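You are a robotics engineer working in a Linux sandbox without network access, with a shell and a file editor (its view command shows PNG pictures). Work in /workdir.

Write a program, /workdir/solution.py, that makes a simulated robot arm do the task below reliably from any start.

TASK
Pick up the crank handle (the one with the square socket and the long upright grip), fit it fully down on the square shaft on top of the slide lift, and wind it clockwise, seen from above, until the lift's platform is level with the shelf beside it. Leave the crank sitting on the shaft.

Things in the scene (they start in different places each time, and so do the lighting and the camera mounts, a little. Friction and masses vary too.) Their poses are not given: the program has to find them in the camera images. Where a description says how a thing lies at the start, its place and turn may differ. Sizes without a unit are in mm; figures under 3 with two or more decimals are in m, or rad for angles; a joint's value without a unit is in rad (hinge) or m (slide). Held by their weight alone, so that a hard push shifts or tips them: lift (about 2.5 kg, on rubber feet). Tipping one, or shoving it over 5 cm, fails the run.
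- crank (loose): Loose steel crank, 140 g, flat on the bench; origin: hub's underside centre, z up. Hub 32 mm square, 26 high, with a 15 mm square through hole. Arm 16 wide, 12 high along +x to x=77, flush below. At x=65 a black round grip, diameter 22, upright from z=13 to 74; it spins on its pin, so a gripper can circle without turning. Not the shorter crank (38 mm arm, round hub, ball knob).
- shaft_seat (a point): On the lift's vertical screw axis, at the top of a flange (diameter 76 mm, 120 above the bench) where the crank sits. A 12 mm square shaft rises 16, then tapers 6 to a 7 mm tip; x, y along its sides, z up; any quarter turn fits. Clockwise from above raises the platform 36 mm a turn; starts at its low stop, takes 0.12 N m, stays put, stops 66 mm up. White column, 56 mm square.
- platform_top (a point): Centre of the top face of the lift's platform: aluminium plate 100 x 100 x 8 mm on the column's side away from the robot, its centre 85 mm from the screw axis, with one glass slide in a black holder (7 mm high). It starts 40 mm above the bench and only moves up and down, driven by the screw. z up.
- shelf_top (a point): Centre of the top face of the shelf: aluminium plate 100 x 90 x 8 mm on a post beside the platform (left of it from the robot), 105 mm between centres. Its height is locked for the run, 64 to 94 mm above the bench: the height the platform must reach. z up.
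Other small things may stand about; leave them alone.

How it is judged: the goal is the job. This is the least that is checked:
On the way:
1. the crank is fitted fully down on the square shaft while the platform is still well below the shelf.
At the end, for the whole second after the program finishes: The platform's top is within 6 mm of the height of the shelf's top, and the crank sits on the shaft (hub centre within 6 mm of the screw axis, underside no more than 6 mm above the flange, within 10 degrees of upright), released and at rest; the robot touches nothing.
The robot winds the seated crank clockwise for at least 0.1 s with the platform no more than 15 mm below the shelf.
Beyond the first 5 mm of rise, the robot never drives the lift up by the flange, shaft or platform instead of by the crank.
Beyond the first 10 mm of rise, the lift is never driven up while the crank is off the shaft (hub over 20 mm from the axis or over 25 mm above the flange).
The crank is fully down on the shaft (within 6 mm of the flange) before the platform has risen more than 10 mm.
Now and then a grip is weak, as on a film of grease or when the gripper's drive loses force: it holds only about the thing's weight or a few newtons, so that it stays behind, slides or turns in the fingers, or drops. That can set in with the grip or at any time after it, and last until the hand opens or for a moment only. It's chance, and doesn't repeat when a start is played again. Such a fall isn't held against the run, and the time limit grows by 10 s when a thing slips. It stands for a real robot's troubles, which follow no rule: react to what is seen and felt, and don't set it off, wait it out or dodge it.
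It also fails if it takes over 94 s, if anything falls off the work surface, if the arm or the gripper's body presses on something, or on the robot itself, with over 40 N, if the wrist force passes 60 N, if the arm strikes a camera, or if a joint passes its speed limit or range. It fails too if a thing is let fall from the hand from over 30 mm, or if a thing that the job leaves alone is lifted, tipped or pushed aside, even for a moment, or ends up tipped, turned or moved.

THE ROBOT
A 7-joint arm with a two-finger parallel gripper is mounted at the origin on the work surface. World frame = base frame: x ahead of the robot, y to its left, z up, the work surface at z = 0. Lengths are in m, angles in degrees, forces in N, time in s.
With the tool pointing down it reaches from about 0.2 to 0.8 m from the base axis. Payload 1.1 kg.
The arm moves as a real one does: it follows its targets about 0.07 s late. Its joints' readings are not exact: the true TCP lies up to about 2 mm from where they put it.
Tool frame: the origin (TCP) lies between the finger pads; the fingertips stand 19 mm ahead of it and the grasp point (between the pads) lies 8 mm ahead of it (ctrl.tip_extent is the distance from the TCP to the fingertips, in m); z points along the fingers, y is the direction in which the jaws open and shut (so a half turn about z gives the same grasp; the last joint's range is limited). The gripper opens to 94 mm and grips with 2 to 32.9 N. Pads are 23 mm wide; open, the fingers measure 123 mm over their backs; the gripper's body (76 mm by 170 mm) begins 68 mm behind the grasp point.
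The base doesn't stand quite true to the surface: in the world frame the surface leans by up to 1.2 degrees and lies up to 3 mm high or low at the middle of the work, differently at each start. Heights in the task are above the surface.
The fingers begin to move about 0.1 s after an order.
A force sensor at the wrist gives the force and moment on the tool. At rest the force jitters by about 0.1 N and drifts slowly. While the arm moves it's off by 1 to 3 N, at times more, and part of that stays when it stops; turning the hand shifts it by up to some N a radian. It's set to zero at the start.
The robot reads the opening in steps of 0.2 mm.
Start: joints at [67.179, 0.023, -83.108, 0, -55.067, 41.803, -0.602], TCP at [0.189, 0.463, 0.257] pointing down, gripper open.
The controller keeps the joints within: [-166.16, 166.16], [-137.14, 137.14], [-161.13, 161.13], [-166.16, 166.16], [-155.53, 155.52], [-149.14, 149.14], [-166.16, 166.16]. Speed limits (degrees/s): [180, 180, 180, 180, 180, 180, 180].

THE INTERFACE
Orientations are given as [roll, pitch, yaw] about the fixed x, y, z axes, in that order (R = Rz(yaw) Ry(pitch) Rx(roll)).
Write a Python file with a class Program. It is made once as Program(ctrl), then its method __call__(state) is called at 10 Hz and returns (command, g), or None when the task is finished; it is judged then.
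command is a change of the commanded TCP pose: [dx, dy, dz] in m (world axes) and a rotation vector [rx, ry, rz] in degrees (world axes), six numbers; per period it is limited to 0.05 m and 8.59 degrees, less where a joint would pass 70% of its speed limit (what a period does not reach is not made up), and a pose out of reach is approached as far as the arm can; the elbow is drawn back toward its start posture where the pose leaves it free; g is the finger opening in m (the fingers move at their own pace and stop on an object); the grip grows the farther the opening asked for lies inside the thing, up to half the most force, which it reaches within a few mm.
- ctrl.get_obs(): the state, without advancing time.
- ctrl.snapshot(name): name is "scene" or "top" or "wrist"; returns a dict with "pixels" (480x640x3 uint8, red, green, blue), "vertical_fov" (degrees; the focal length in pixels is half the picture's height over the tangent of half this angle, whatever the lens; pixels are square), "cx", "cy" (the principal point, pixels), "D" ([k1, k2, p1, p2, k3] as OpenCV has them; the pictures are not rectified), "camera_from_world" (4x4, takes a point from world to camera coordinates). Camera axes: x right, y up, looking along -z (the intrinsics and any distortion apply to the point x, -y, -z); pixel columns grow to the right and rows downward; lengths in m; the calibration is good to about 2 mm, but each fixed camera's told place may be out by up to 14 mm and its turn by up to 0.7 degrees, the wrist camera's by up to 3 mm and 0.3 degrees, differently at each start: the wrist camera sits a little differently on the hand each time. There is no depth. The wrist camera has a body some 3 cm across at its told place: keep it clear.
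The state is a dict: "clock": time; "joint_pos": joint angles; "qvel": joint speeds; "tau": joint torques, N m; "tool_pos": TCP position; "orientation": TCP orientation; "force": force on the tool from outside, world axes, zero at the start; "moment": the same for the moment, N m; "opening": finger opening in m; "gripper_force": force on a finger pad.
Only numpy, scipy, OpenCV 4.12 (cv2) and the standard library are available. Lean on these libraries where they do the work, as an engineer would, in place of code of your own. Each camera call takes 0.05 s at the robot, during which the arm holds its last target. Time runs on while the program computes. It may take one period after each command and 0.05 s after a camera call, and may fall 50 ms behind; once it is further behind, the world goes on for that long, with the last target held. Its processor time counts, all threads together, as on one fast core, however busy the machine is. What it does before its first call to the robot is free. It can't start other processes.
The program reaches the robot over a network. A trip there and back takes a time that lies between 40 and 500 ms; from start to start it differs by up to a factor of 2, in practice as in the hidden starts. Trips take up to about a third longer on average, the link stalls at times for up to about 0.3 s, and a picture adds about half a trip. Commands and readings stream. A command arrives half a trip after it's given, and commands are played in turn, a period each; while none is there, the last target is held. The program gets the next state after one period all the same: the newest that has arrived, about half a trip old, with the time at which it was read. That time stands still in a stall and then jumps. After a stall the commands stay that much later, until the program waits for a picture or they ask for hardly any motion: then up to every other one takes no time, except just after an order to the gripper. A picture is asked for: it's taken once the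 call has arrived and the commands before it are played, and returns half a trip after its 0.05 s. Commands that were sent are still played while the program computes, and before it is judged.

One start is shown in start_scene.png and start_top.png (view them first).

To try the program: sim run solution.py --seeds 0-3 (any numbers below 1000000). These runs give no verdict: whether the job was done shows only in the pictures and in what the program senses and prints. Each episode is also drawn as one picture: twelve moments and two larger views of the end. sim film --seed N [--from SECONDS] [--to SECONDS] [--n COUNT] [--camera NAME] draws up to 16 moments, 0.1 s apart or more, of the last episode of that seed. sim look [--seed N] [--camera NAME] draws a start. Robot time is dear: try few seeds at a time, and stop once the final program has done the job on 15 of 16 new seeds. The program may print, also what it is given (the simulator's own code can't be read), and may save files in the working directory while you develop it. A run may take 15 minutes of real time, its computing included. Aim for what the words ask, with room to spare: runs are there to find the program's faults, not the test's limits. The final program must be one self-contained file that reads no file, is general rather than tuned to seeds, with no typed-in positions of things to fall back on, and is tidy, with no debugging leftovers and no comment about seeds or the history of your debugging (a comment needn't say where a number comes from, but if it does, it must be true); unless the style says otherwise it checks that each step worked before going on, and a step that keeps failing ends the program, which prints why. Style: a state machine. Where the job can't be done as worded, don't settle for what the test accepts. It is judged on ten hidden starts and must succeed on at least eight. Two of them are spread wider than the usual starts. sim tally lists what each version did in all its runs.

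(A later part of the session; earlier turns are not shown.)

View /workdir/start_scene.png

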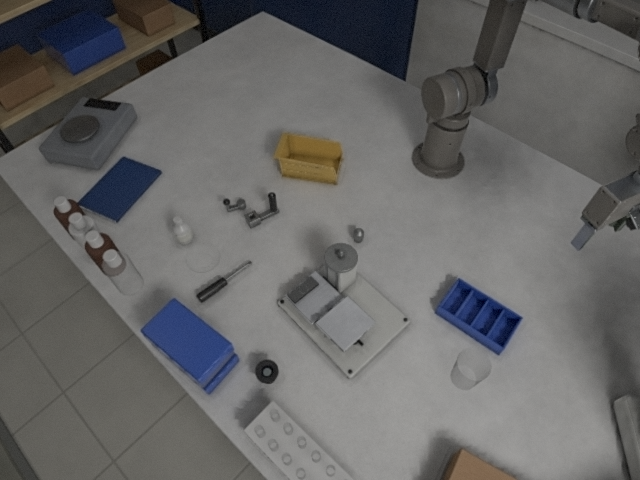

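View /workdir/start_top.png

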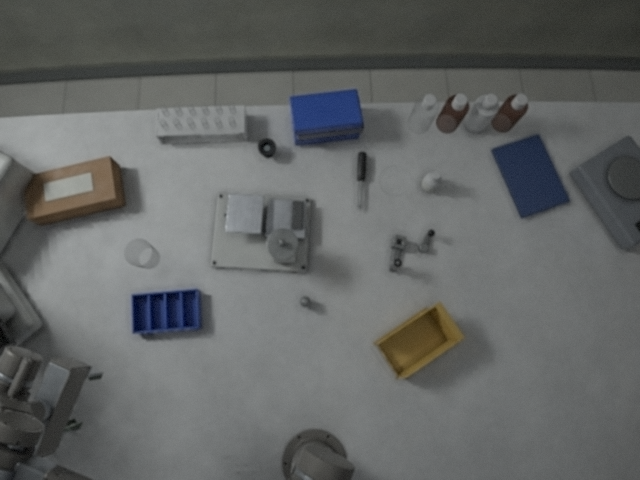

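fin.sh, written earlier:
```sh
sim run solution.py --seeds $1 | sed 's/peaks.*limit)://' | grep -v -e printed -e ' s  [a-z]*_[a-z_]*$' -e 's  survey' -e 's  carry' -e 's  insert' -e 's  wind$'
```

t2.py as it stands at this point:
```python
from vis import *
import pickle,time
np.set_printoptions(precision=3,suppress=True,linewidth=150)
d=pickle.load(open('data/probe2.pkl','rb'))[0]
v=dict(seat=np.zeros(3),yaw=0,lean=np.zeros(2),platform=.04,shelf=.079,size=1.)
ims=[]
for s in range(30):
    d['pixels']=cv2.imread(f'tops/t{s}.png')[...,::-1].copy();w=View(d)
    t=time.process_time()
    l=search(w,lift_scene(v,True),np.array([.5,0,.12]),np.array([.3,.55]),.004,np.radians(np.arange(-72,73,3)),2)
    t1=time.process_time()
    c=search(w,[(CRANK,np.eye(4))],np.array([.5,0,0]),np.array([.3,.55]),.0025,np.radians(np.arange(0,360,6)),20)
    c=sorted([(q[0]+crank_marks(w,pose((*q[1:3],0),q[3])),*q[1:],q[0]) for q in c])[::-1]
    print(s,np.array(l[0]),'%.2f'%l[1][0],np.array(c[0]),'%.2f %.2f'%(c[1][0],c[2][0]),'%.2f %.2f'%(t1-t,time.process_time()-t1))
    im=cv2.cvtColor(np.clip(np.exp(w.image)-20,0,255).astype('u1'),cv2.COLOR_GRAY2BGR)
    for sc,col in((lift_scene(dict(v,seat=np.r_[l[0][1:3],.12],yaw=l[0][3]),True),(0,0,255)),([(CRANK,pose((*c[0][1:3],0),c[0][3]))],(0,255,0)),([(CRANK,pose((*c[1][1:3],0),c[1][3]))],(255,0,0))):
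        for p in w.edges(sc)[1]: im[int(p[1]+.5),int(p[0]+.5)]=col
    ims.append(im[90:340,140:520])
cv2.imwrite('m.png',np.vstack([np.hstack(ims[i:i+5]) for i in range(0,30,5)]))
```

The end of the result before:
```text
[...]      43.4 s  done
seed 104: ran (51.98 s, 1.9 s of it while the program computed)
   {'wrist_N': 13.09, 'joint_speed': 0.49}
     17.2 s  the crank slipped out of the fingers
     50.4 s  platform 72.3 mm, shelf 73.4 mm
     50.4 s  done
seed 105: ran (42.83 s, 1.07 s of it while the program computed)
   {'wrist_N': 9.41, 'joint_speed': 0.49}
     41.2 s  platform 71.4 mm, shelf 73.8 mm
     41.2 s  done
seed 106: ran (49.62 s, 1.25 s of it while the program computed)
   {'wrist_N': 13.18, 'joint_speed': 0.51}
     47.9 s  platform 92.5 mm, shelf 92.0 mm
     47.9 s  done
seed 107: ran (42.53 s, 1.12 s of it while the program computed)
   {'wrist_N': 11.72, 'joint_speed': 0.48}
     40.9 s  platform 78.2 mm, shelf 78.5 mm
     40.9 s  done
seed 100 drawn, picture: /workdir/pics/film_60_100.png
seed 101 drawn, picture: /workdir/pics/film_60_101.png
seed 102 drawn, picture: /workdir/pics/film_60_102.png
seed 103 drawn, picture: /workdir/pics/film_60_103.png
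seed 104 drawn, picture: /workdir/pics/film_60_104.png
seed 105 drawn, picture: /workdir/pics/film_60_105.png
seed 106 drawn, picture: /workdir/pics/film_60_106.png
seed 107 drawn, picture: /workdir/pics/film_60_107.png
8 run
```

```bash
cd /workdir; sh fin.sh 108-115 | grep -v drawn; sim film --seed 102 --from 18 --to 30 --n 16; grep -n '^def \|^class ' solution.py | awk '{print $2}' | cut -d'(' -f1 | sort | uniq -d; python3 -c "
import cv2,numpy as np,glob
im=[cv2.resize(cv2.imread(glob.glob(f'pics/film_*_{s}.png')[0])[675:],None,fx=.55,fy=.55,interpolation=cv2.INTER_AREA) for s in range(100,116)]
im+=[im[0]*0]*2
cv2.imwrite('m.png',np.vstack([np.hstack(im[i:i+3]) for i in range(0,18,3)]))"
```

View /workdir/m.png

```text
seed 108: ran (43.78 s, 1.19 s of it while the program computed)
   {'wrist_N': 13.3, 'joint_speed': 0.48}
     42.1 s  platform 69.0 mm, shelf 69.8 mm
     42.1 s  done
seed 109: ran (47.83 s, 1.22 s of it while the program computed)
   {'wrist_N': 9.31, 'joint_speed': 0.44}
     46.2 s  platform 78.8 mm, shelf 80.6 mm
     46.2 s  done
seed 110: ran (40.69 s, 1.22 s of it while the program computed)
   {'wrist_N': 11.01, 'joint_speed': 0.44}
     39.1 s  platform 67.3 mm, shelf 69.2 mm
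     39.1 s  done
seed 111: ran (48.35 s, 1.34 s of it while the program computed)
   {'wrist_N': 9.27, 'joint_speed': 0.56}
     46.7 s  platform 83.7 mm, shelf 85.5 mm
     46.7 s  done
seed 112: ran (49.97 s, 1.72 s of it while the program computed)
   {'wrist_N': 8.86, 'joint_speed': 0.52}
     17.4 s  the crank slipped out of the fingers
     48.4 s  platform 65.1 mm, shelf 65.8 mm
     48.4 s  done
seed 113: ran (42.27 s, 1.14 s of it while the program computed)
   {'wrist_N': 12.68, 'joint_speed': 0.61}
     40.7 s  platform 76.3 mm, shelf 76.9 mm
     40.7 s  done
seed 114: ran (45.63 s, 1.21 s of it while the program computed)
   {'wrist_N': 9.45, 'joint_speed': 0.51}
     44.0 s  platform 82.2 mm, shelf 82.7 mm
     44.0 s  done
seed 115: ran (39.15 s, 1.26 s of it while the program computed)
   {'wrist_N': 8.87, 'joint_speed': 0.45}
     37.5 s  platform 64.4 mm, shelf 63.5 mm
     37.5 s  done
8 run
picture: /workdir/pics/part_6_102.png
```

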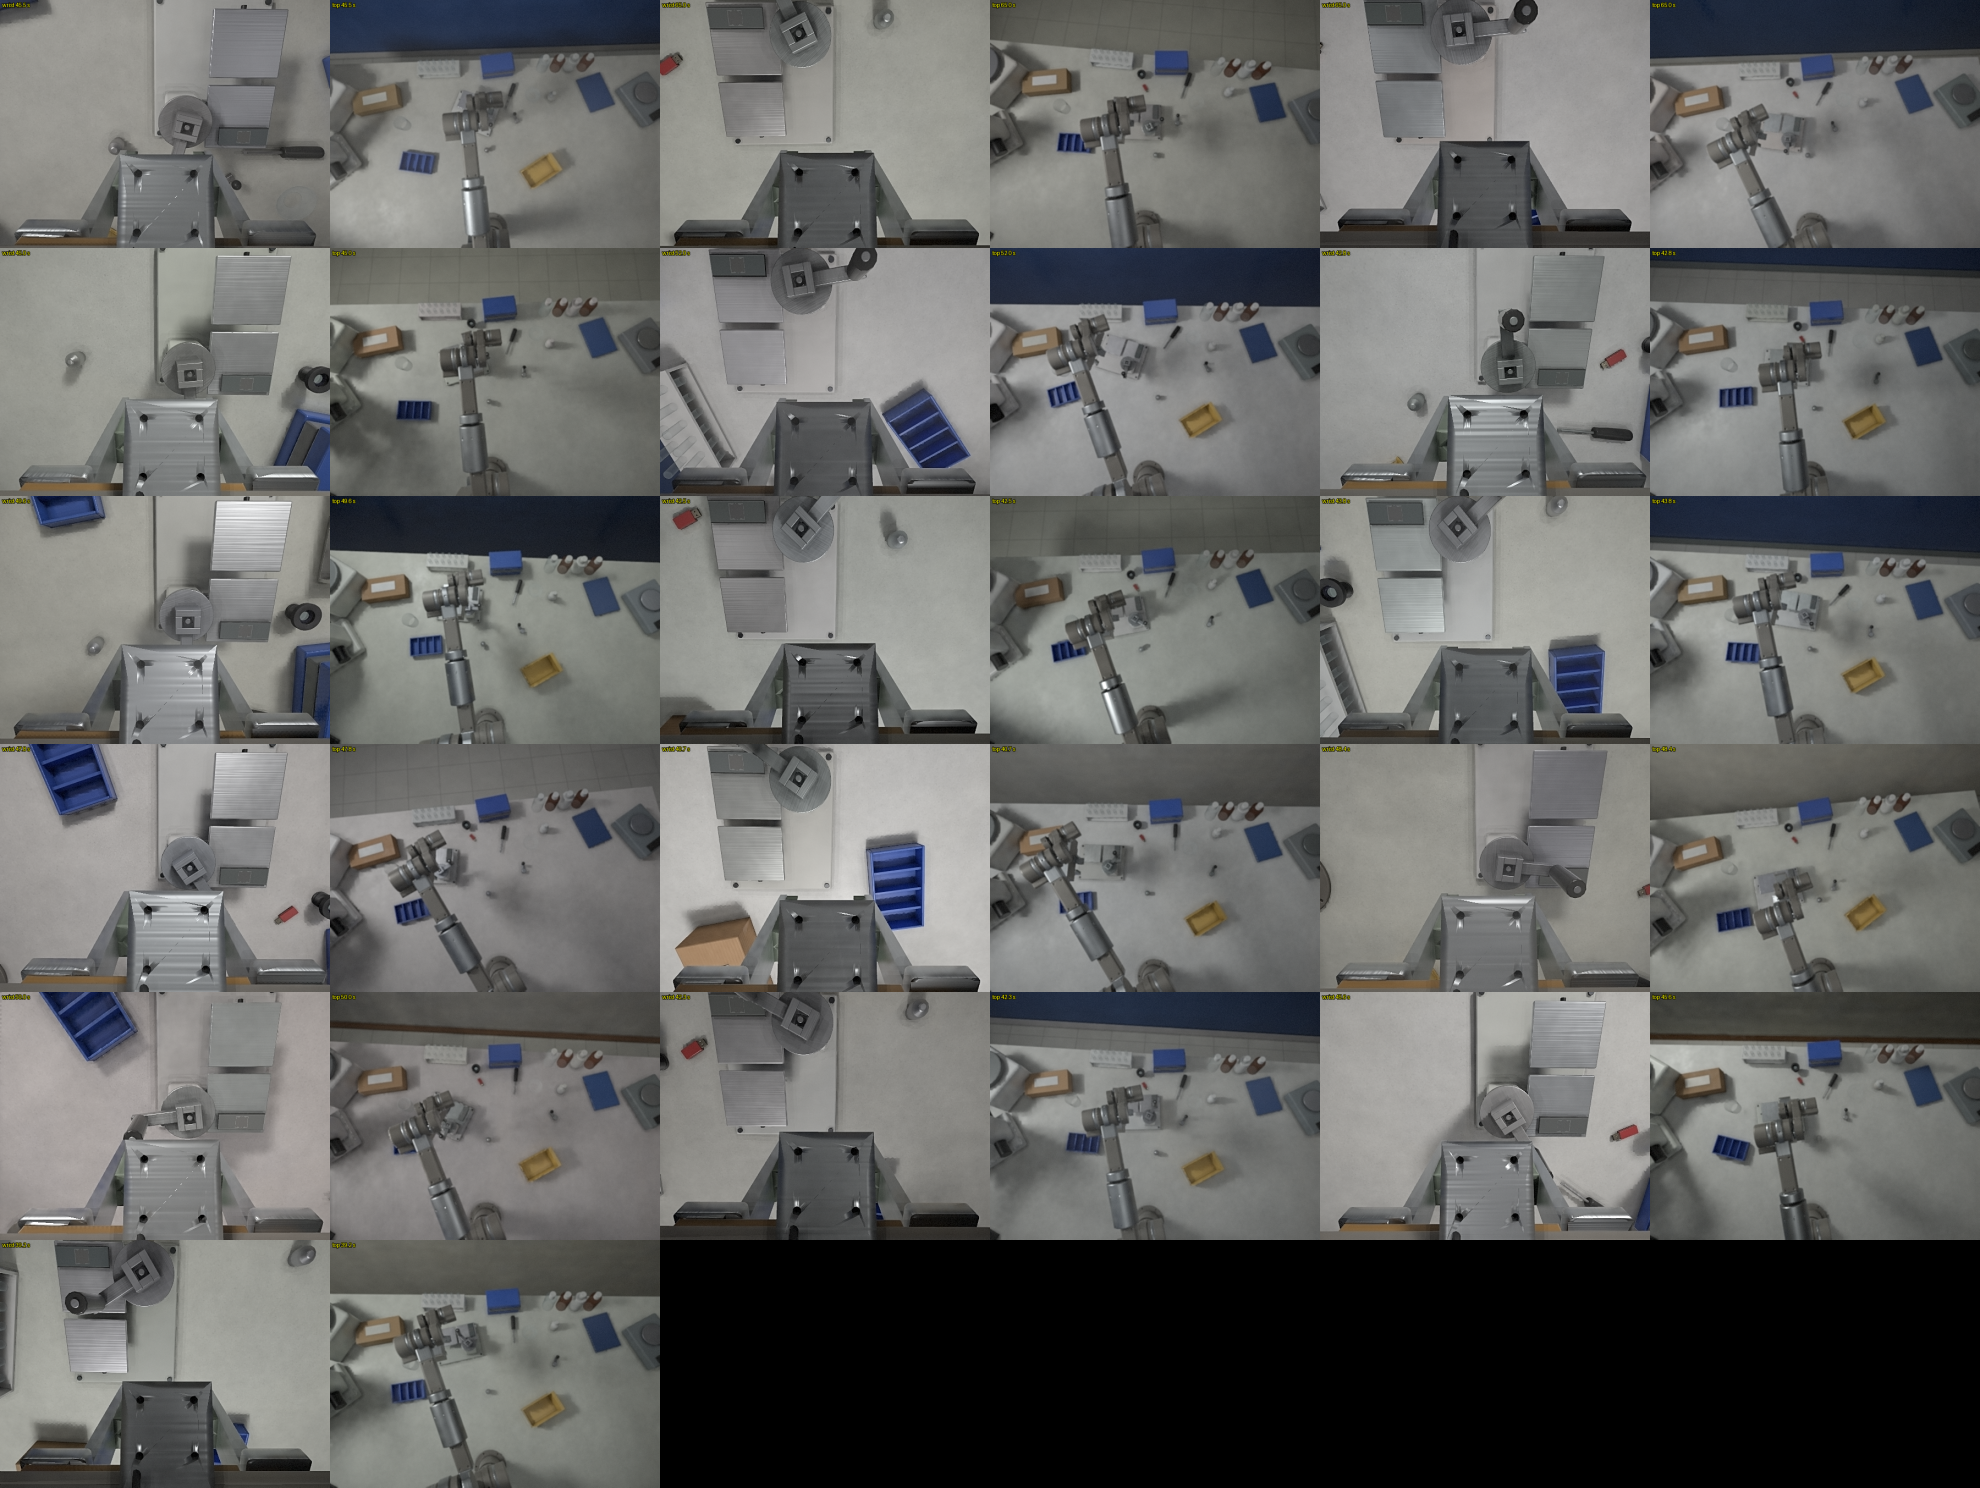

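```bash
cd /workdir; for s in $(seq 100 115); do p=$(sim look --seed $s --camera top | awk '{print $2}'); mv $p tops/t$s.png; done; python3 -c "
import cv2,numpy as np,glob
im=[]
for s in range(100,116):
    e=cv2.imread(glob.glob(f'pics/film_*_{s}.png')[0],0)[675:,600:];a=cv2.resize(cv2.imread(f'tops/t{s}.png',0),e.shape[::-1],interpolation=cv2.INTER_AREA)
    im.append(cv2.resize(cv2.merge([e,e,a])[90:370,230:500],None,fx=1.7,fy=1.7,interpolation=cv2.INTER_CUBIC))
cv2.imwrite('m.png',np.vstack([np.hstack(im[i:i+4]) for i in range(0,16,4)]))"; sim tally | tail -8; grep -n -i -e 'dev' -e seed -e debug solution.py; sed -n 1,30p solution.py
```

View /workdir/m.png

View /workdir/pics/part_6_102.png

```text
version 18, dev.py: 1 runs, on seeds 9; peak wrist force 4 N, highest fall 18 mm, largest shift of a thing to be left alone 0 mm
version 19, dev.py: 1 runs, on seeds 13; peak wrist force 10 N, highest fall 0 mm, largest shift of a thing to be left alone 0 mm
version 20, dev.py: 6 runs, on seeds 15-17,21-23; peak wrist force 13 N, highest fall 0 mm, largest shift of a thing to be left alone 0 mm
version 21, dev.py: 1 runs, on seeds 11; peak wrist force 17 N, highest fall 0 mm, largest shift of a thing to be left alone 0 mm
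version 22, dev.py: 1 runs, on seeds 10; peak wrist force 11 N, highest fall 114 mm, largest shift of a thing to be left alone 0 mm
version 23, dev.py: 1 runs, on seeds 11; peak wrist force 18 N, highest fall 0 mm, largest shift of a thing to be left alone 0 mm
version 24, dev.py: 1 runs, on seeds 10; peak wrist force 19 N, highest fall 72 mm, largest shift of a thing to be left alone 0 mm
version 25, solution.py as it stands: 16 runs, on seeds 100-115; peak wrist force 19 N, highest fall 0 mm, largest shift of a thing to be left alone 0 mm
"""Fit the crank on the slide lift's shaft and wind the platform up level with the shelf.

The overhead camera finds the lift and the crank roughly. Edge models fitted to wrist pictures then give their
poses, the shelf's height and the wrist camera's own mounting error. The crank is carried by its hub, released
on the shaft, taken again by its spinning grip and wound by a counted angle; a last look checks the result.
Lengths are in m and angles in rad, except the models' dimensions, which are in mm.
"""
from collections import Counter

import cv2
import numpy as np
from scipy.optimize import least_squares
from scipy.spatial.transform import Rotation

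cv2.setNumThreads(1)
MM = 1e-3


# ---------------------------------------------------------------- geometry

def pose(xyz=(0, 0, 0), yaw=0.0, lean=(0, 0)):
    """4x4 pose: turned by yaw about z, then leant about the outer x and y axes (rad)."""
    c, s = np.cos(yaw), np.sin(yaw)
    T = np.eye(4)
    T[:3, :3] = cv2.Rodrigues(np.array([lean[0], lean[1], 0.0]))[0] @ [[c, -s, 0], [s, c, 0], [0, 0, 1]]
    T[:3, 3] = xyz
    return T


def apply(T, points):
```

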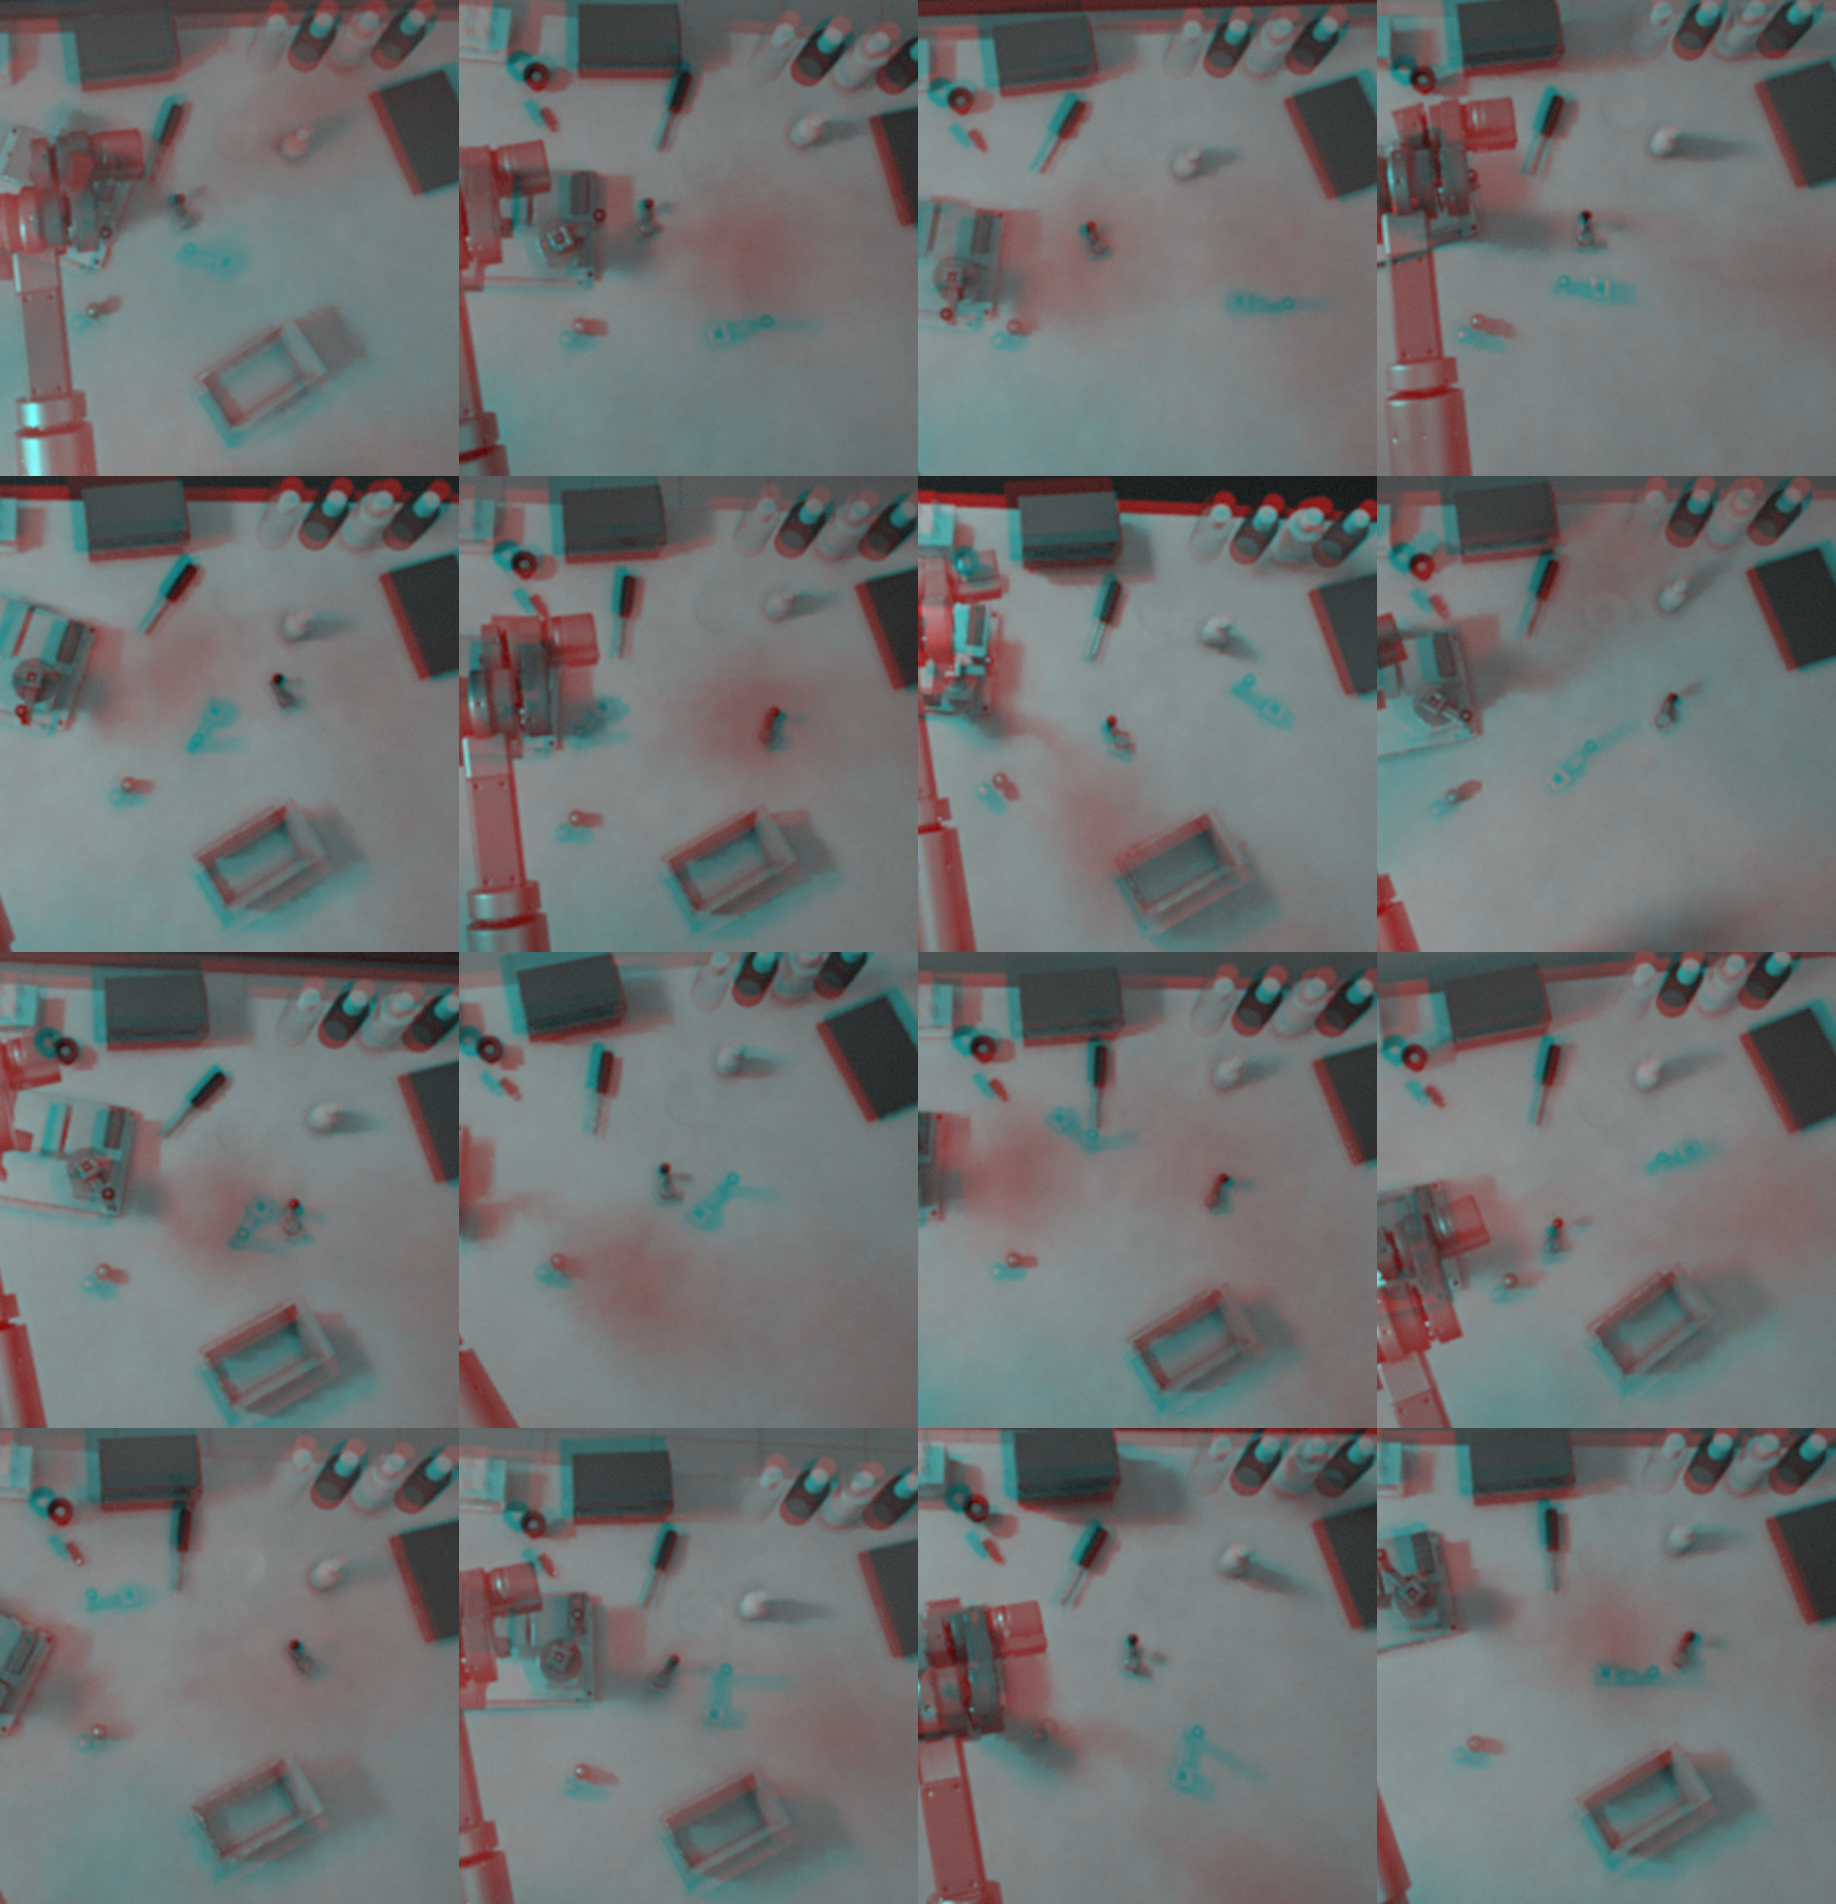

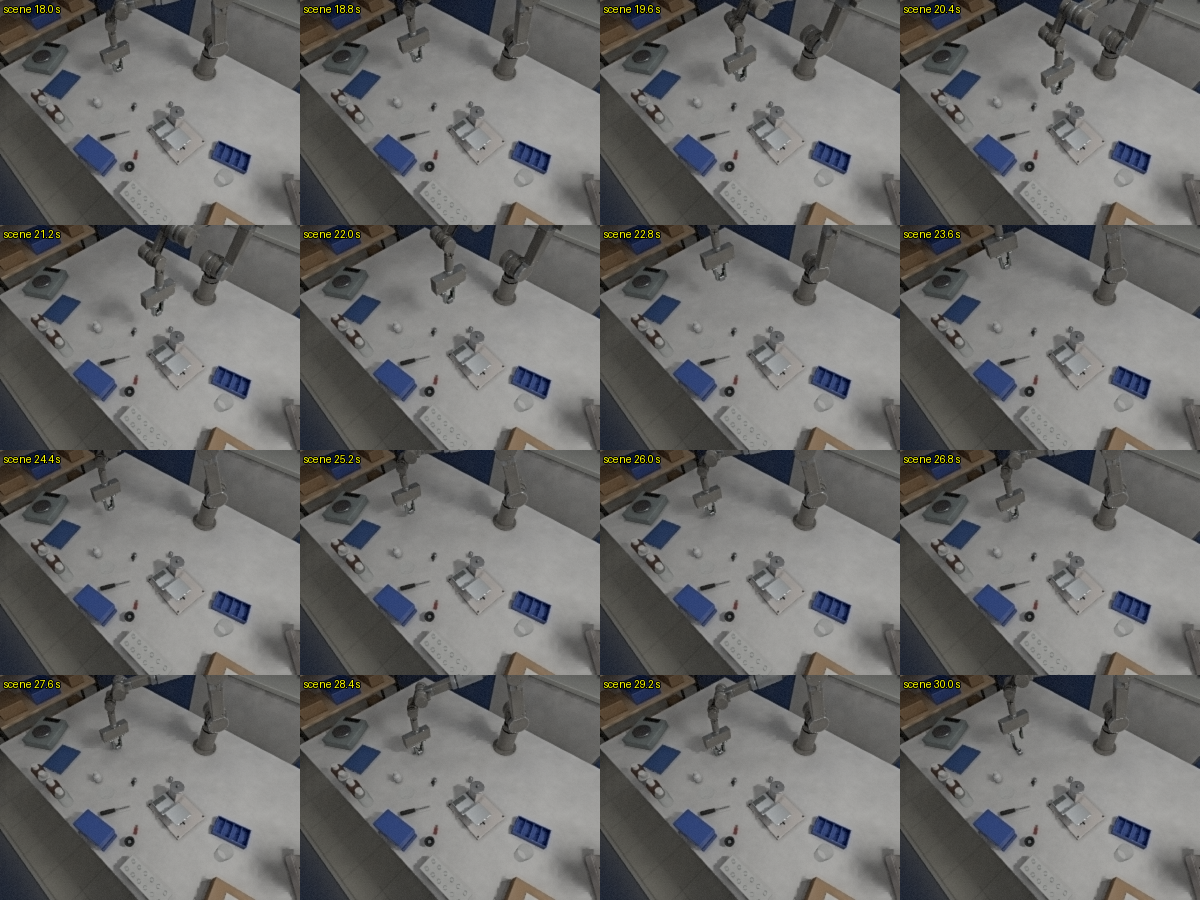

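```bash
cd /workdir; sim tally
```

```text
versions 1-13: 36 runs
version 14, dev.py: 1 runs, on seeds 6; peak wrist force 11 N, highest fall 19 mm, largest shift of a thing to be left alone 0 mm
version 15, dev.py: 1 runs, on seeds 2; peak wrist force 14 N, highest fall 110 mm, largest shift of a thing to be left alone 0 mm
version 16, dev.py: 1 runs, on seeds 5; peak wrist force 25 N, highest fall 6 mm, largest shift of a thing to be left alone 0 mm
version 17, dev.py: 1 runs, on seeds 7; peak wrist force 10 N, highest fall 133 mm, largest shift of a thing to be left alone 6 mm
version 18, dev.py: 1 runs, on seeds 9; peak wrist force 4 N, highest fall 18 mm, largest shift of a thing to be left alone 0 mm
version 19, dev.py: 1 runs, on seeds 13; peak wrist force 10 N, highest fall 0 mm, largest shift of a thing to be left alone 0 mm
version 20, dev.py: 6 runs, on seeds 15-17,21-23; peak wrist force 13 N, highest fall 0 mm, largest shift of a thing to be left alone 0 mm
version 21, dev.py: 1 runs, on seeds 11; peak wrist force 17 N, highest fall 0 mm, largest shift of a thing to be left alone 0 mm
version 22, dev.py: 1 runs, on seeds 10; peak wrist force 11 N, highest fall 114 mm, largest shift of a thing to be left alone 0 mm
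version 23, dev.py: 1 runs, on seeds 11; peak wrist force 18 N, highest fall 0 mm, largest shift of a thing to be left alone 0 mm
version 24, dev.py: 1 runs, on seeds 10; peak wrist force 19 N, highest fall 72 mm, largest shift of a thing to be left alone 0 mm
version 25, solution.py as it stands: 16 runs, on seeds 100-115; peak wrist force 19 N, highest fall 0 mm, largest shift of a thing to be left alone 0 mm
```

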